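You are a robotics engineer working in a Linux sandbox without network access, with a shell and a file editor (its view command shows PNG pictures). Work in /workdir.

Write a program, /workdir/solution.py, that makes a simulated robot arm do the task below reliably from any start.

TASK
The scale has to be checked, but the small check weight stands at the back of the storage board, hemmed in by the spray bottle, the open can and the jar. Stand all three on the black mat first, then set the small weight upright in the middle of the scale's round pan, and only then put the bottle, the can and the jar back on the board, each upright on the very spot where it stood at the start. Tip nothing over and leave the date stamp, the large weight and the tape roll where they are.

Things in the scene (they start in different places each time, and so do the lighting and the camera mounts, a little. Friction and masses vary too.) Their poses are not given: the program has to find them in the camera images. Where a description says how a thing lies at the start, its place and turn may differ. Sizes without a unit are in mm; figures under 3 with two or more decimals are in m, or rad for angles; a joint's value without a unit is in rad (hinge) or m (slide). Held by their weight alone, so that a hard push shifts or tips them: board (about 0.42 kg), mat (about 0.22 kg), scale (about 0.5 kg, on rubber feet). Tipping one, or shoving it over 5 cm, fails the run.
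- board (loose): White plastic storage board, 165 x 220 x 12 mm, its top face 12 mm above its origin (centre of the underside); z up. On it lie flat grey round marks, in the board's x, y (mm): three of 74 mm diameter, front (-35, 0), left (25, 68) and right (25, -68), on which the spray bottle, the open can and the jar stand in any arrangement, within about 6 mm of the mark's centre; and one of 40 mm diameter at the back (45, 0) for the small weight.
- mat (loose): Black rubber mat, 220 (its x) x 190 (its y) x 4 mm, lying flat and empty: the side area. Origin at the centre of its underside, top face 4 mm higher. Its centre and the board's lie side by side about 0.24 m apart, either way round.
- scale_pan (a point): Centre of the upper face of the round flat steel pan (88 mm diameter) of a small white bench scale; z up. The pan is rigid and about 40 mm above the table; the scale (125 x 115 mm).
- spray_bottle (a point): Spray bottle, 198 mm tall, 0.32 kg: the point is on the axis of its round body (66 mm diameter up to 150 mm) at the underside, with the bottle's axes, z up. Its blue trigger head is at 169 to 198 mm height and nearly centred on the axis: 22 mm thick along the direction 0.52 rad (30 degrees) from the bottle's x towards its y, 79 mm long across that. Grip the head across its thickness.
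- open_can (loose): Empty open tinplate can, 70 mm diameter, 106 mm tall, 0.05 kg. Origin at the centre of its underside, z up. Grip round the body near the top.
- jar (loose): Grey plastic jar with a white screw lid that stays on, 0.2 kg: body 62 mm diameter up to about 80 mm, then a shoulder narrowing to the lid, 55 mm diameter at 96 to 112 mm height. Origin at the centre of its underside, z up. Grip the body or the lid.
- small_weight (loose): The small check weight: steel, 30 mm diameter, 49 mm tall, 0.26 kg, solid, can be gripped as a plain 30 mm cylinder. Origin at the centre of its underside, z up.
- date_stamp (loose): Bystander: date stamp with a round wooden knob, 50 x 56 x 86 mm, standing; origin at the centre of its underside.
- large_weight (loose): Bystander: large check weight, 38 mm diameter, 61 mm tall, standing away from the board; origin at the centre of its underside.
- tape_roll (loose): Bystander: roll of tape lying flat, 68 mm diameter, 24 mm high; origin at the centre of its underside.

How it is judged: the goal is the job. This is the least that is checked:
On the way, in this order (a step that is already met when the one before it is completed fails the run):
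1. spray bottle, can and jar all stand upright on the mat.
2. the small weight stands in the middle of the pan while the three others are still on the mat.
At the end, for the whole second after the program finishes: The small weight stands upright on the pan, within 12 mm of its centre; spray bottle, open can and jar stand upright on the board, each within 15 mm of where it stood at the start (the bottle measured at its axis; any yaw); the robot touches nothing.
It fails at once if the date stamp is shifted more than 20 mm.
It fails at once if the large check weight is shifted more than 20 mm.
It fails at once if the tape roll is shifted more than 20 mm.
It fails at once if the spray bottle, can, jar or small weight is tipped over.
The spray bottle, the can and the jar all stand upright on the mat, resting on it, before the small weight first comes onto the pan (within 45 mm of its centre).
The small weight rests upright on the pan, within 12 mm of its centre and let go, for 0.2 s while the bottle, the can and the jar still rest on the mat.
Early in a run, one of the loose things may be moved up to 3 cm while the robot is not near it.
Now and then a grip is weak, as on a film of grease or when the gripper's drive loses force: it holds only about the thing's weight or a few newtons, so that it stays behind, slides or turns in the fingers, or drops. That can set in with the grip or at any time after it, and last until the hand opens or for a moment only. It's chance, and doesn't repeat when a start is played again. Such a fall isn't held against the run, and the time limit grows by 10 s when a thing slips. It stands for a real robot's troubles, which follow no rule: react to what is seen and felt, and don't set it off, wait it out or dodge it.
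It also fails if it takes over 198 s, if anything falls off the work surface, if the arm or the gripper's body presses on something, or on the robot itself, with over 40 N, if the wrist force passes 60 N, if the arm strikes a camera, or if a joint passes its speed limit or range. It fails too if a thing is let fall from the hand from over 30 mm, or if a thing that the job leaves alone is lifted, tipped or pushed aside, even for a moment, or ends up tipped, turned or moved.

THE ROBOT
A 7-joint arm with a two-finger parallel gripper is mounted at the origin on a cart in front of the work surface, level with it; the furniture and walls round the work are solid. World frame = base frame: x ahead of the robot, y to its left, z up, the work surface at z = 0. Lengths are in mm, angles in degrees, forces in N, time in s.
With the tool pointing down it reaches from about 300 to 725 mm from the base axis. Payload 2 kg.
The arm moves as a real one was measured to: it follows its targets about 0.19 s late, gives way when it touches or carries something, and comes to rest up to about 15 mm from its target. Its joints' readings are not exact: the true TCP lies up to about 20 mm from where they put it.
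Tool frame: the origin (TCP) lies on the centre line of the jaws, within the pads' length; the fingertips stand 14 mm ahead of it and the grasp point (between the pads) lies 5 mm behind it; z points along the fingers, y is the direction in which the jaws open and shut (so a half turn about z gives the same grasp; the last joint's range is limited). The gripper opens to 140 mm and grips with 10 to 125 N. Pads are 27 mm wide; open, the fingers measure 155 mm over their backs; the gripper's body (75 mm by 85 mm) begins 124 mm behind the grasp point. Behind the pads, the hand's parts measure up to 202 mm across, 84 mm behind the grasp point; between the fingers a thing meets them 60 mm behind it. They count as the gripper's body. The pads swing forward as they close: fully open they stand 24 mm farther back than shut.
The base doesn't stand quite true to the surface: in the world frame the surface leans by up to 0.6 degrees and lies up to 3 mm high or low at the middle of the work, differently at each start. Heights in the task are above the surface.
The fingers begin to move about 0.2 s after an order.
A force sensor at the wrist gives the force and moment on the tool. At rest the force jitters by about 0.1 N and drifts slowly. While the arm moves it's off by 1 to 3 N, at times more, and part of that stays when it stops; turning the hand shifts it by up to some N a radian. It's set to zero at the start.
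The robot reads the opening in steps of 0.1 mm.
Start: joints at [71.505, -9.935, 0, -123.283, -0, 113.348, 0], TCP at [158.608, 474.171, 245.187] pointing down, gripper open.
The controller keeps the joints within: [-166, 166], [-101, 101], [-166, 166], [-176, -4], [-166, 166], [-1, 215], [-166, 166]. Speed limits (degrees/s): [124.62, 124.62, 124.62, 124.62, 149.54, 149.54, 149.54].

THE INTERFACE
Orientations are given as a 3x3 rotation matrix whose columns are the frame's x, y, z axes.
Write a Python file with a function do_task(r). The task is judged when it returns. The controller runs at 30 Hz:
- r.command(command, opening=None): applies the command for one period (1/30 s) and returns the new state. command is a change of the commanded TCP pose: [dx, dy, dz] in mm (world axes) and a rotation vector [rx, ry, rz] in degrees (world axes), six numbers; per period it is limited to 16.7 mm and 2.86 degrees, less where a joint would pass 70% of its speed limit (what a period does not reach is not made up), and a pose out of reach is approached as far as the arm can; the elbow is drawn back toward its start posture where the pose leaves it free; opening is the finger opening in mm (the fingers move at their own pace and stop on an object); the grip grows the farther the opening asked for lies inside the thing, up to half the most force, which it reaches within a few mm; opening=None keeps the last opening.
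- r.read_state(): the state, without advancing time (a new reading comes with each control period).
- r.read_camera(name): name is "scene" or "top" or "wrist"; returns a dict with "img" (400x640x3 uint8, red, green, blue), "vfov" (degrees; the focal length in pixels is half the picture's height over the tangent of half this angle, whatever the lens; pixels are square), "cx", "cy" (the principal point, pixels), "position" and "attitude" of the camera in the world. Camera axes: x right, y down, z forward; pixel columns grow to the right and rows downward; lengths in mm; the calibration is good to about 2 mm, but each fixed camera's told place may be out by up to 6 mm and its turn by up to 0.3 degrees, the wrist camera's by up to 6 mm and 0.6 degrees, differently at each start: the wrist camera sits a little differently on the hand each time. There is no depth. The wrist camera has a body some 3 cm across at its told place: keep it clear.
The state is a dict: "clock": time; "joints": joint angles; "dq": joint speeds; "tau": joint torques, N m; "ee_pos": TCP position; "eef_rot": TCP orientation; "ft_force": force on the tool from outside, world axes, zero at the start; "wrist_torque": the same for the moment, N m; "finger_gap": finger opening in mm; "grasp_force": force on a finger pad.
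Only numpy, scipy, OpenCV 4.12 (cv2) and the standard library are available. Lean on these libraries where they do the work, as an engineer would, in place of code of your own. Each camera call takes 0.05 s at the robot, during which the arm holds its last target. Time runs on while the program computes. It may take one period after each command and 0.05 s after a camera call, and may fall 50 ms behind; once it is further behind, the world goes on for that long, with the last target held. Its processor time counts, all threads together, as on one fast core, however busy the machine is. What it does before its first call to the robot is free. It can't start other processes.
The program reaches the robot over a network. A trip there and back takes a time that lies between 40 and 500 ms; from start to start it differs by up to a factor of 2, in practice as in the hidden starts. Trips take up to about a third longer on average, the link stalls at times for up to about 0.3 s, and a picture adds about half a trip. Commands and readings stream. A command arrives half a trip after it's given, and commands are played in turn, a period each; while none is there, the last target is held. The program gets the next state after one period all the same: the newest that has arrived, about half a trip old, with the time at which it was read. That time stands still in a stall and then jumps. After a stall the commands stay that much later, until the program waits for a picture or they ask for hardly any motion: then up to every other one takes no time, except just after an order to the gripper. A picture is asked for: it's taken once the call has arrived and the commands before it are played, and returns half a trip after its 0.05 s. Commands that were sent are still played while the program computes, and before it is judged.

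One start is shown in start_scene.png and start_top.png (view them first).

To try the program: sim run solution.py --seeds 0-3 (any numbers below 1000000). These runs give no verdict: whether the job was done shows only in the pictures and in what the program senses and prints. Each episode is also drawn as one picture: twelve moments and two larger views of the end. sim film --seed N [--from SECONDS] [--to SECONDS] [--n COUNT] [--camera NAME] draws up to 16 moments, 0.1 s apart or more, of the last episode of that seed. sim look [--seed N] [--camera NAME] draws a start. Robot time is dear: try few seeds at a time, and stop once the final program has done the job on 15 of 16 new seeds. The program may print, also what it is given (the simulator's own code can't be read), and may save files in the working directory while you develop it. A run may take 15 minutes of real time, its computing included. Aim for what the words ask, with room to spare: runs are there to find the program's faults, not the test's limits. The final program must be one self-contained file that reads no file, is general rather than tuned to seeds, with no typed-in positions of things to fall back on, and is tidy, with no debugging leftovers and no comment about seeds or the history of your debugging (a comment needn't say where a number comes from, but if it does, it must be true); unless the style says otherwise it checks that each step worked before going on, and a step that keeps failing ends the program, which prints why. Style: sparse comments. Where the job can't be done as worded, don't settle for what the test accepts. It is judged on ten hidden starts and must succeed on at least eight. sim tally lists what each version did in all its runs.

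View /workdir/start_scene.png

View /workdir/start_top.png

```bash
cd /workdir; ls -la; sim --help; sim run --help; sim film --help; sim look --help; nproc; python3 -V
```

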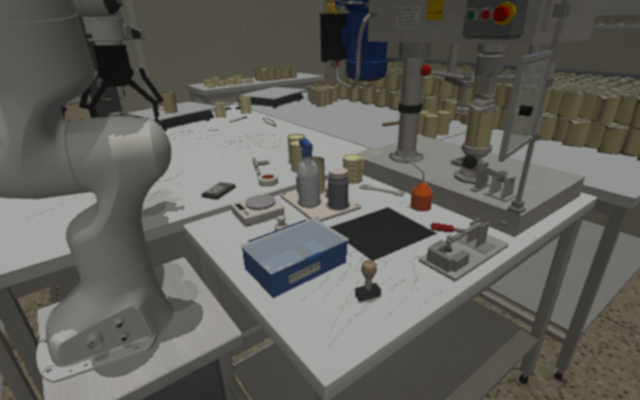

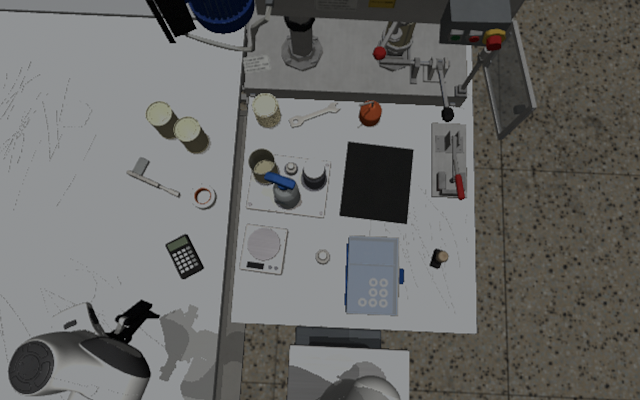

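```text
total 636
drwxr-xr-x  3 agent agent   4096 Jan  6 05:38 .
drwxr-xr-x 23 root  root    4096 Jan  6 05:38 ..
drwxr-xr-x  2 agent agent   4096 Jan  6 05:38 pics
-rw-r--r--  1 agent agent 317865 Jan  1  1970 start_scene.png
-rw-r--r--  1 agent agent 318285 Jan  1  1970 start_top.png
usage: sim [-h] {run,look,film,tally} ...

positional arguments:
  {run,look,film,tally}

options:
  -h, --help            show this help message and exit
usage: sim run [-h] [--seeds SEEDS] [--film] program

positional arguments:
  program

options:
  -h, --help     show this help message and exit
  --seeds SEEDS
  --film
usage: sim film [-h] [--seed SEED] [--from START] [--to STOP] [--n N]
                [--camera CAMERA]

options:
  -h, --help       show this help message and exit
  --seed SEED
  --from START
  --to STOP
  --n N
  --camera CAMERA
usage: sim look [-h] [--seed SEED] [--camera CAMERA]

options:
  -h, --help       show this help message and exit
  --seed SEED
  --camera CAMERA
4
Python 3.13.15
```

```bash
cd /workdir; for s in 0 1 2 3 4 5; do sim look --seed $s --camera top; done; sim look --seed 0 --camera wrist; sim look --seed 0; ls -la pics; sim tally
```

```text
picture: /workdir/pics/look_1.png
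picture: /workdir/pics/look_2.png
picture: /workdir/pics/look_3.png
picture: /workdir/pics/look_4.png
picture: /workdir/pics/look_5.png
picture: /workdir/pics/look_6.png
picture: /workdir/pics/look_7.png
picture: /workdir/pics/look_8.png
total 2516
drwxr-xr-x 2 agent agent   4096 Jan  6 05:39 .
drwxr-xr-x 3 agent agent   4096 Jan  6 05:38 ..
-rw-r--r-- 1 agent agent 317013 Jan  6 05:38 look_1.png
-rw-r--r-- 1 agent agent 319039 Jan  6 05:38 look_2.png
-rw-r--r-- 1 agent agent 324875 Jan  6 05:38 look_3.png
-rw-r--r-- 1 agent agent 323903 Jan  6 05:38 look_4.png
-rw-r--r-- 1 agent agent 313021 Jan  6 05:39 look_5.png
-rw-r--r-- 1 agent agent 321519 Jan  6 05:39 look_6.png
-rw-r--r-- 1 agent agent 325425 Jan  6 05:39 look_7.png
-rw-r--r-- 1 agent agent 306752 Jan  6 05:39 look_8.png
no runs yet
```

```bash
cd /workdir; python3 -c "
import cv2,numpy as np
ims=[cv2.imread(f'pics/look_{i}.png') for i in range(1,9)]
print([i.shape for i in ims])
c=[cv2.resize(i[60:340,150:510],None,fx=1.8,fy=1.8,interpolation=cv2.INTER_CUBIC) for i in ims[:6]]
cv2.imwrite('m.png',np.vstack([np.hstack(c[:3]),np.hstack(c[3:])]))
cv2.imwrite('m2.png',np.hstack(ims[6:]))"
```

View /workdir/m.png

View /workdir/m2.png

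```text
[(400, 640, 3), (400, 640, 3), (400, 640, 3), (400, 640, 3), (400, 640, 3), (400, 640, 3), (400, 640, 3), (400, 640, 3)]
```

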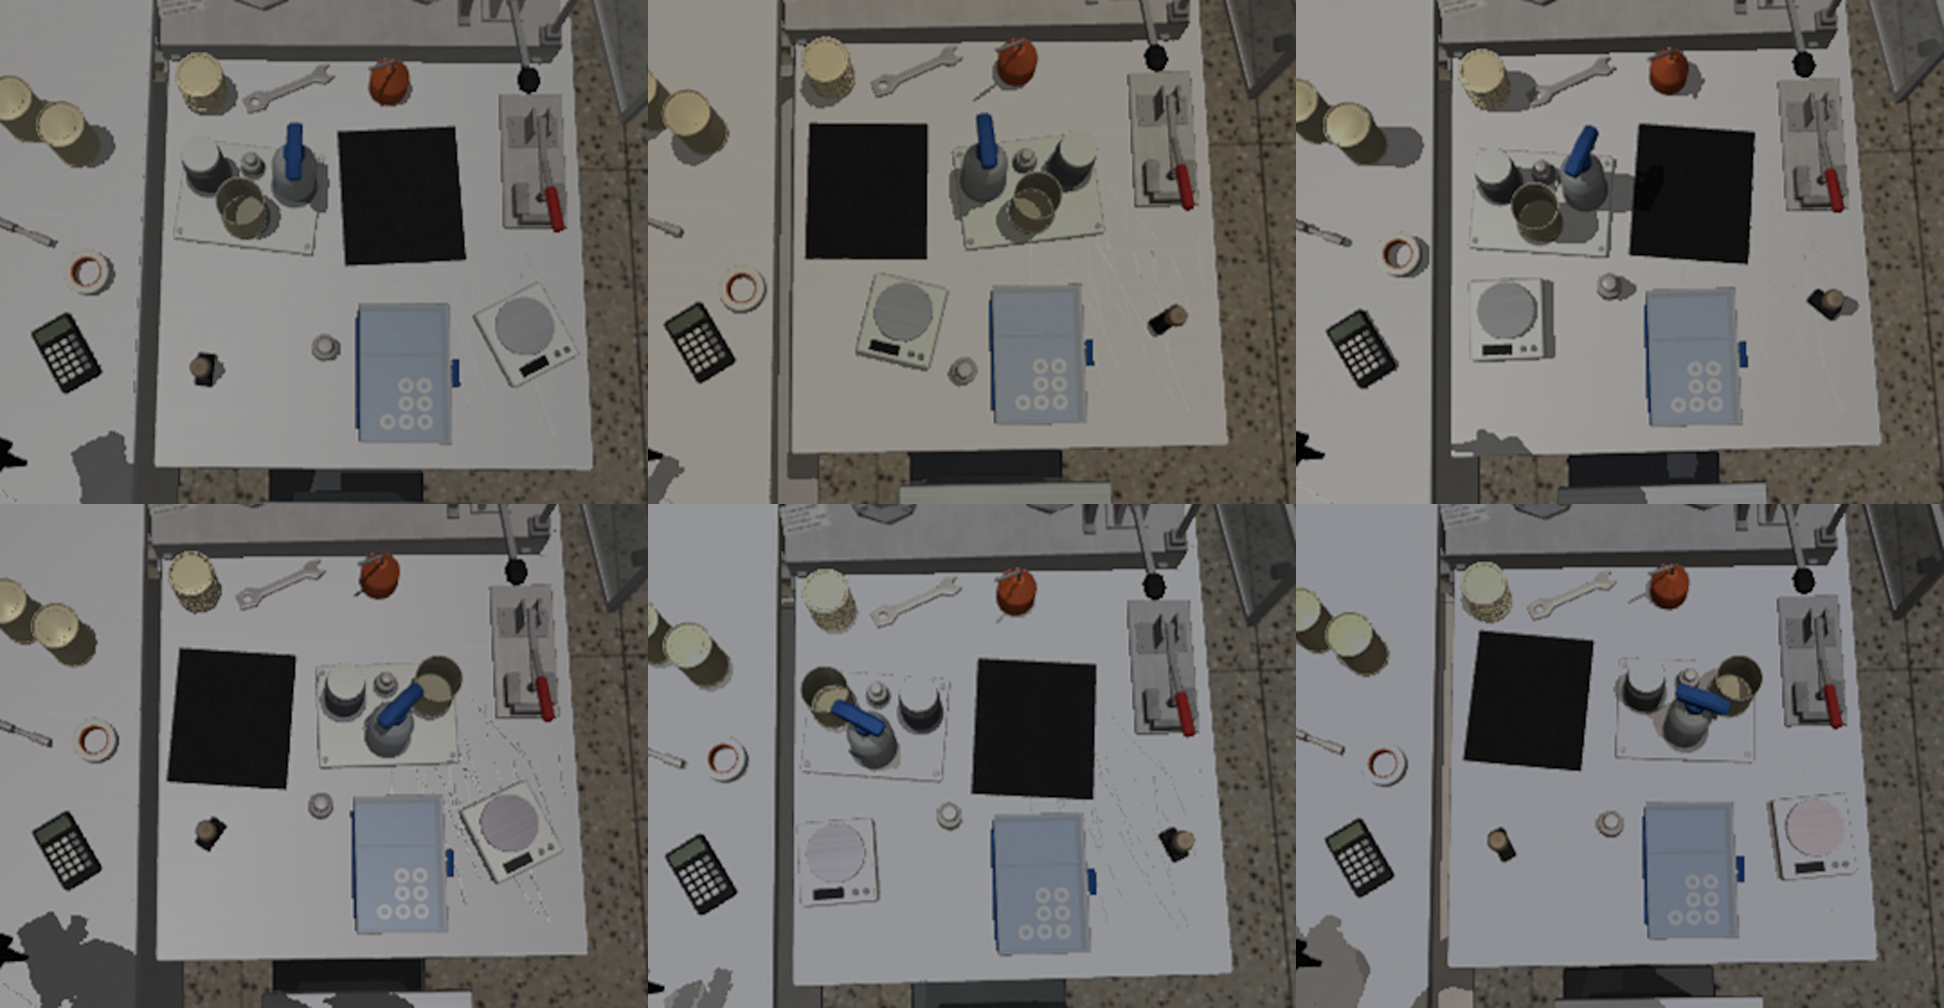

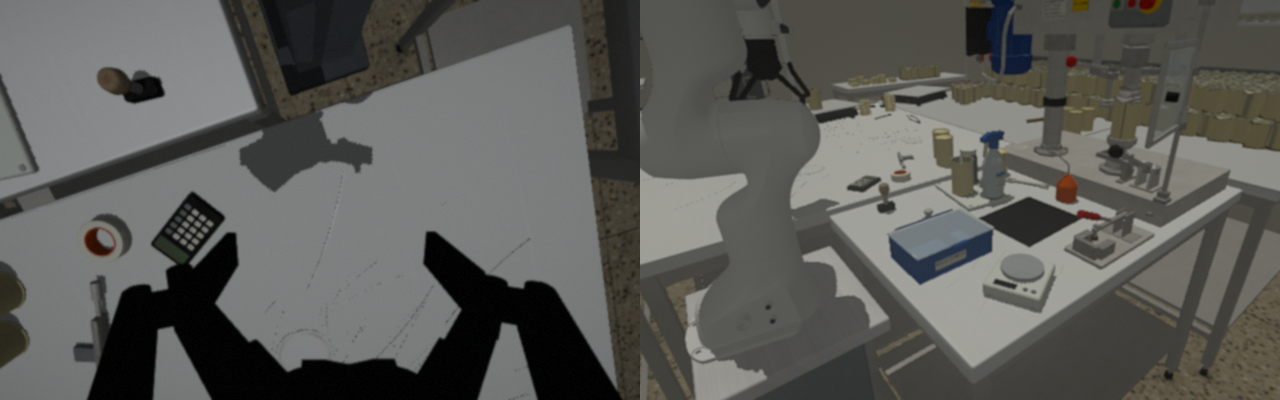

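```bash
cd /workdir; mkdir -p d; cat > p0.py <<'E'
import numpy as np, pickle, time
def do_task(r):
    np.set_printoptions(precision=3,suppress=True)
    print(r.read_state())
    out={}
    for n in ('top','scene','wrist'):
        c=r.read_camera(n); out[n]=c
        print(n,{k:v for k,v in c.items() if k!='img'}, r.read_state()['clock'])
    out['s']=r.read_state()
    pickle.dump(out,open('d/p0.pkl','wb'))
E
sim run p0.py --seeds 0; ls d pics
```

```text
seed 0: ran (1.96 s)
  peaks (forces smoothed over 0.04 s; joint_speed as a share of its limit): {'wrist_N': 0.03, 'joint_speed': 0.0}
  printed:
    {'clock': 0.0, 'joints': array([  71.504,   -9.921,   -0.004, -123.251,   -0.   ,  113.357,
              0.002]), 'dq': array([-0.062, -0.044, -0.056, -0.012,  0.003,  0.076,  0.009]), 'tau': array([ -0.054, -25.839,  -0.224,  23.724,   0.647,   2.485,   0.003]), 'ee_pos': array([158.73 , 474.405, 245.34 ]), 'eef_rot': array([[ 0.317,  0.948,  0.   ],
           [ 0.948, -0.317,  0.   ],
           [ 0.   , -0.   , -1.   ]]), 'ft_force': array([0., 0., 0.]), 'wrist_torque': array([-0.004, -0.002, -0.006]), 'grasp_force': 0.0, 'finger_gap': 140.03000000000003}
    top {'vfov': 44.699868942362585, 'cx': 320.81731280770435, 'cy': 204.9041491193948, 'position': array([ 273.574,   86.688, 1352.79 ]), 'attitude': array([[ 0.003, -0.984,  0.179],
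           [-1.   , -0.002,  0.004],
           [-0.003, -0.179, -0.984]])} 0.1583
    scene {'vfov': 57.17780664068342, 'cx': 321.0799042883807, 'cy': 201.22033165540083, 'position': array([ -47.764, -664.669,  478.914]), 'attitude': array([[ 0.797, -0.279,  0.536],
           [-0.603, -0.319,  0.731],
           [-0.033, -0.906, -0.422]])} 0.375
    wrist {'vfov': 70.5653666458648, 'cx': 319.4294702624474, 'cy': 203.64745570888786, 'position': array([140.914, 397.587, 456.333]), 'attitude': array([[-0.948,  0.308,  0.075],
           [ 0.317,  0.921,  0.225],
           [ 0.   ,  0.237, -0.972]])} 0.6083
1 run
d:
p0.pkl

pics:
look_1.png
look_2.png
look_3.png
look_4.png
look_5.png
look_6.png
look_7.png
look_8.png
```

```bash
cd /workdir; cat > u.py <<'E'
import numpy as np, cv2, pickle
def proj(c,P):
    q=(np.asarray(P,float)-c['position'])@c['attitude']; f=200/np.tan(np.radians(c['vfov']/2))
    return np.stack([c['cx']+f*q[...,0]/q[...,2],c['cy']+f*q[...,1]/q[...,2]],-1)
def ray(c,u,v):
    f=200/np.tan(np.radians(c['vfov']/2)); return c['attitude']@np.array([(u-c['cx'])/f,(v-c['cy'])/f,1])
def hit(c,u,v,z):
    d=ray(c,u,v); return c['position']+d*(z-c['position'][2])/d[2]
def tri(obs):
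    A=0;b=0
    for c,u,v in obs:
        d=ray(c,u,v);d/=np.linalg.norm(d);M=np.eye(3)-np.outer(d,d);A=A+M;b=b+M@c['position']
    return np.linalg.solve(A,b)
def ortho(c,z,x0=150,x1=1000,y0=-450,y1=550,s=1,grid=True):
    X,Y=np.meshgrid(np.arange(x1,x0,-s),np.arange(y1,y0,-s),indexing='ij')
    p=proj(c,np.stack([X,Y,X*0+z],-1)).astype('f4')
    im=cv2.remap(np.ascontiguousarray(c['img'][...,::-1]),p[...,0],p[...,1],cv2.INTER_CUBIC)
    if grid:
      for x in range(-1000,1100,100):
        if x0<x<x1: cv2.line(im,(0,int((x1-x)/s)),(5000,int((x1-x)/s)),(0,255,0),1);cv2.putText(im,str(x),(0,int((x1-x)/s)),0,.5,(0,255,255))
        if y0<x<y1: cv2.line(im,(int((y1-x)/s),0),(int((y1-x)/s),5000),(0,255,0),1);cv2.putText(im,str(x),(int((y1-x)/s),15),0,.5,(0,255,255))
    return im
E
python3 -c "
from u import *
o=pickle.load(open('d/p0.pkl','rb'))
a=ortho(o['top'],0)
b=cv2.resize(o['scene']['img'][:300,200:600,::-1],None,fx=850/300,fy=850/300,interpolation=cv2.INTER_CUBIC)
cv2.imwrite('m.png',np.hstack([a,cv2.convertScaleAbs(b,alpha=1.4)]))"
```

View /workdir/m.png

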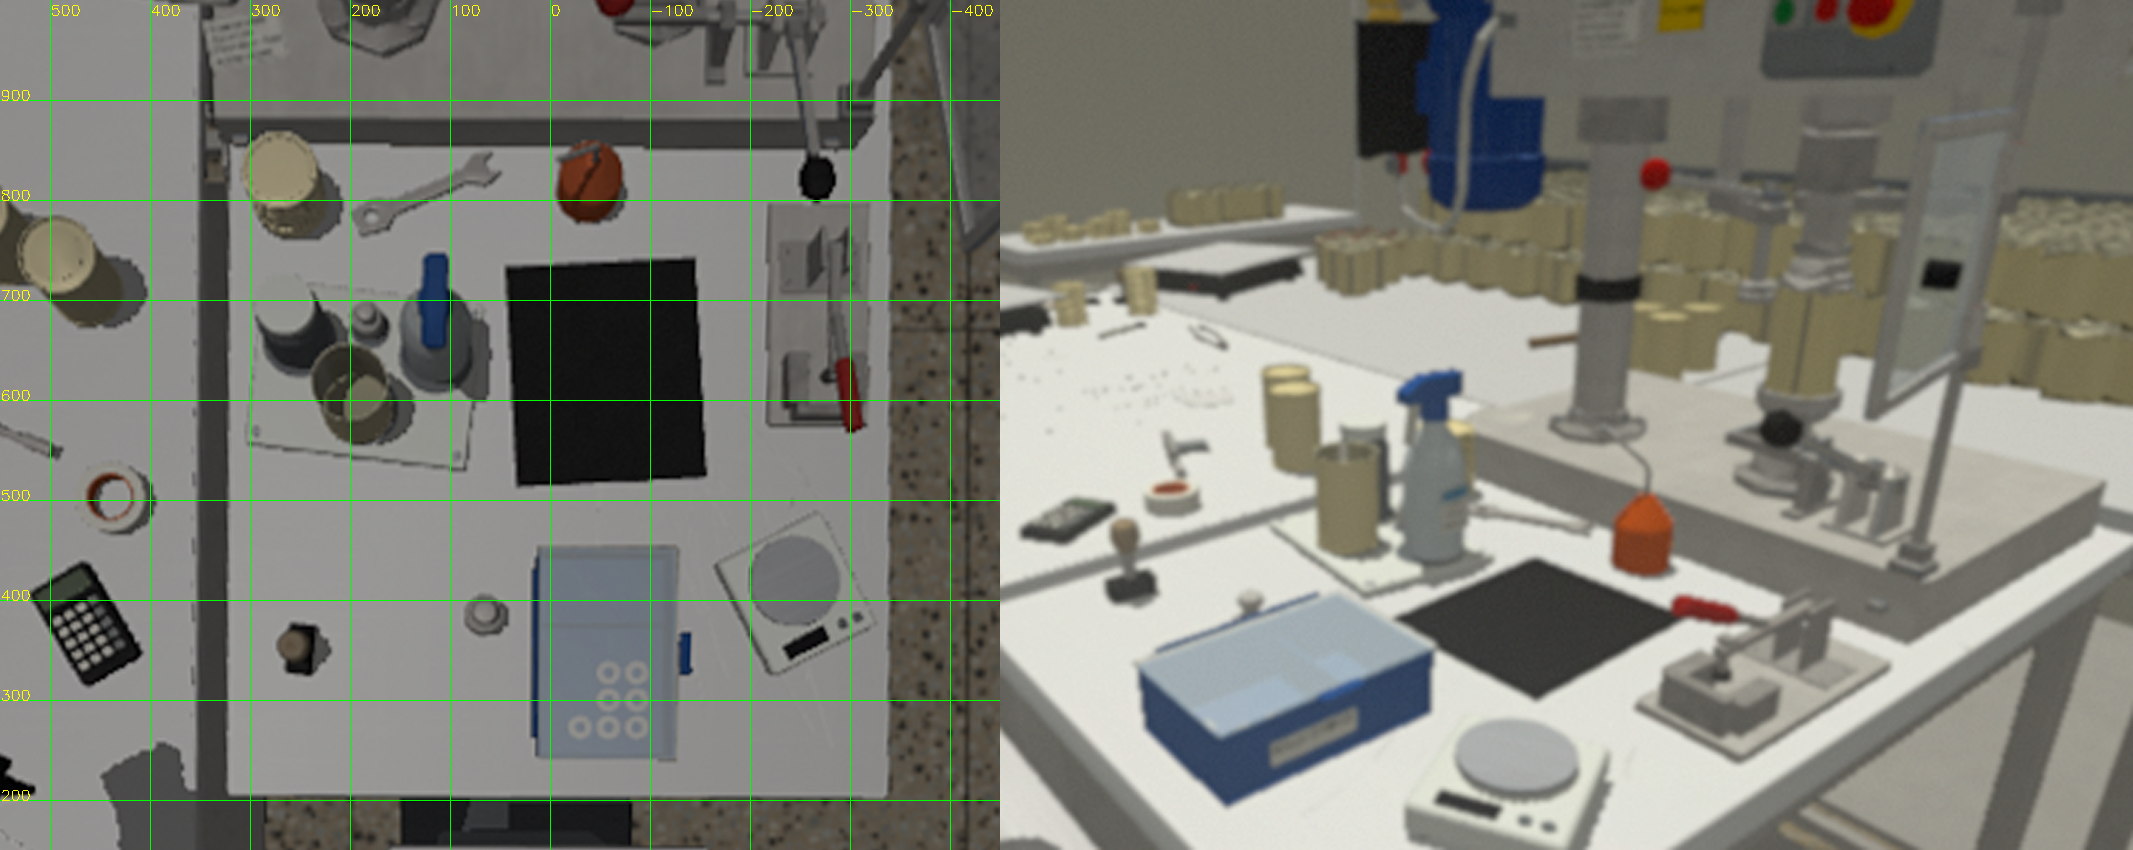

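```bash
cd /workdir; python3 -c "
from u import *
o=pickle.load(open('d/p0.pkl','rb'))
a=cv2.resize(o['top']['img'][:200,100:600,::-1],None,fx=3,fy=3,interpolation=cv2.INTER_CUBIC)
b=cv2.resize(o['scene']['img'][:300,140:640,::-1],None,fx=3,fy=3,interpolation=cv2.INTER_CUBIC)
cv2.imwrite('m.png',cv2.convertScaleAbs(np.vstack([a,b]),alpha=1.4))"
```

View /workdir/m.png

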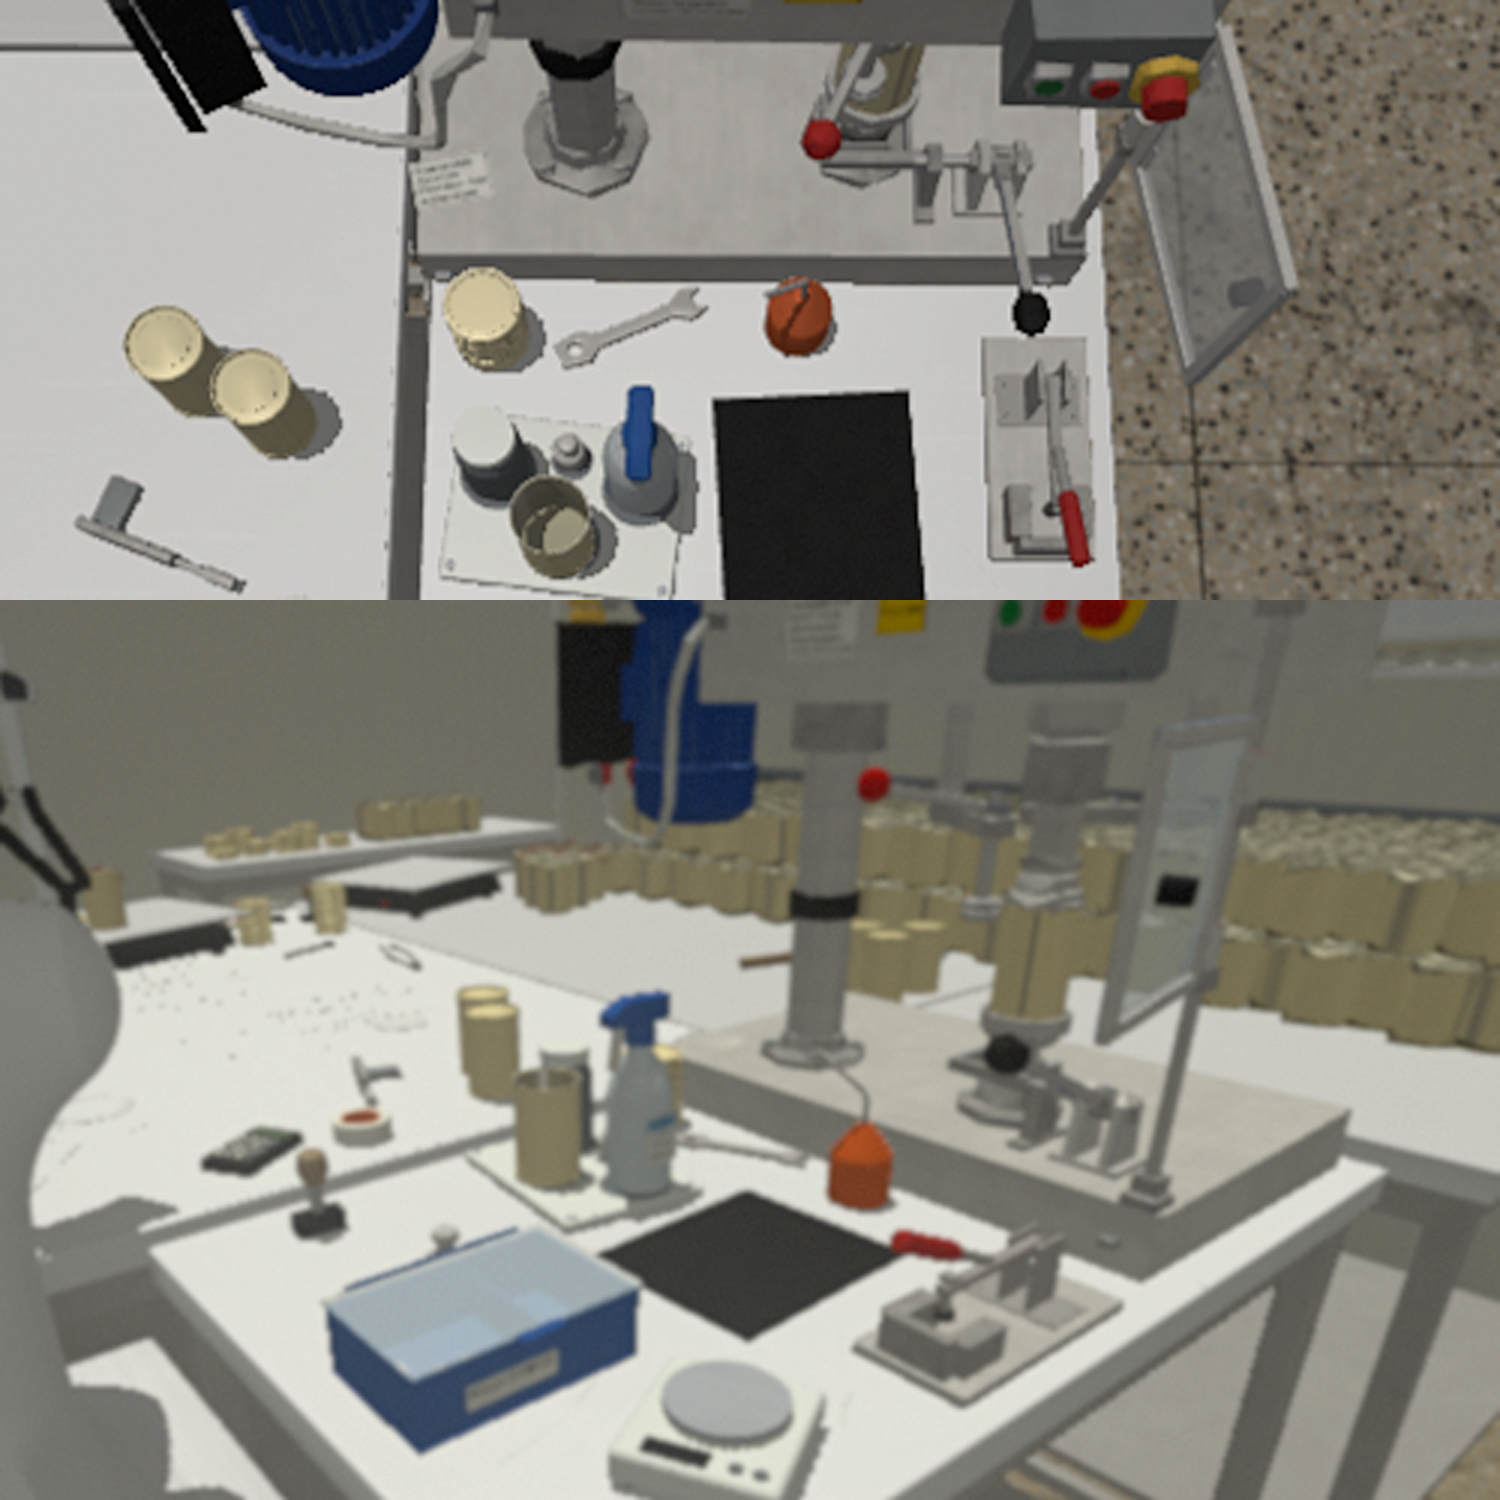

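```bash
cd /workdir; python3 -c "
from u import *
o=pickle.load(open('d/p0.pkl','rb'))
def T(n,a,b): print(n,tri([(o['top'],a[0]/3+100,a[1]/3),(o['scene'],b[0]/3+140,(b[1]-600)/3)]).round())
T('redknob',(821,139),(874,785));T('estop',(1163,100),(1098,612));T('black',(1031,313),(1006,1054));T('redh',(1080,560),(897,1243));T('oiltip',(770,293),(825,1058))
T('bottle',(640,390),(665,995))
c=o['top']
def T2(n,a,b): print(n,tri([(c,*a),(o['scene'],b[0]/3+140,(b[1]-600)/3)]).round())
for n,P,b in [('box',(240,-127,0),(420,1375)),('box2',(455,-127,0),(638,1285)),('pan',(420,-243,0),(727,1400))]: T2(n,proj(c,P),b)
"
```

```text
redknob [793. -22. 394.]
estop [ 754. -222.  514.]
black [ 737. -214.  208.]
redh [ 545. -267.  127.]
oiltip [781.  -3. 146.]
bottle [671. 109. 207.]
box [ 244. -117.   70.]
box2 [ 444. -115.   66.]
pan [ 416. -234.   37.]
```

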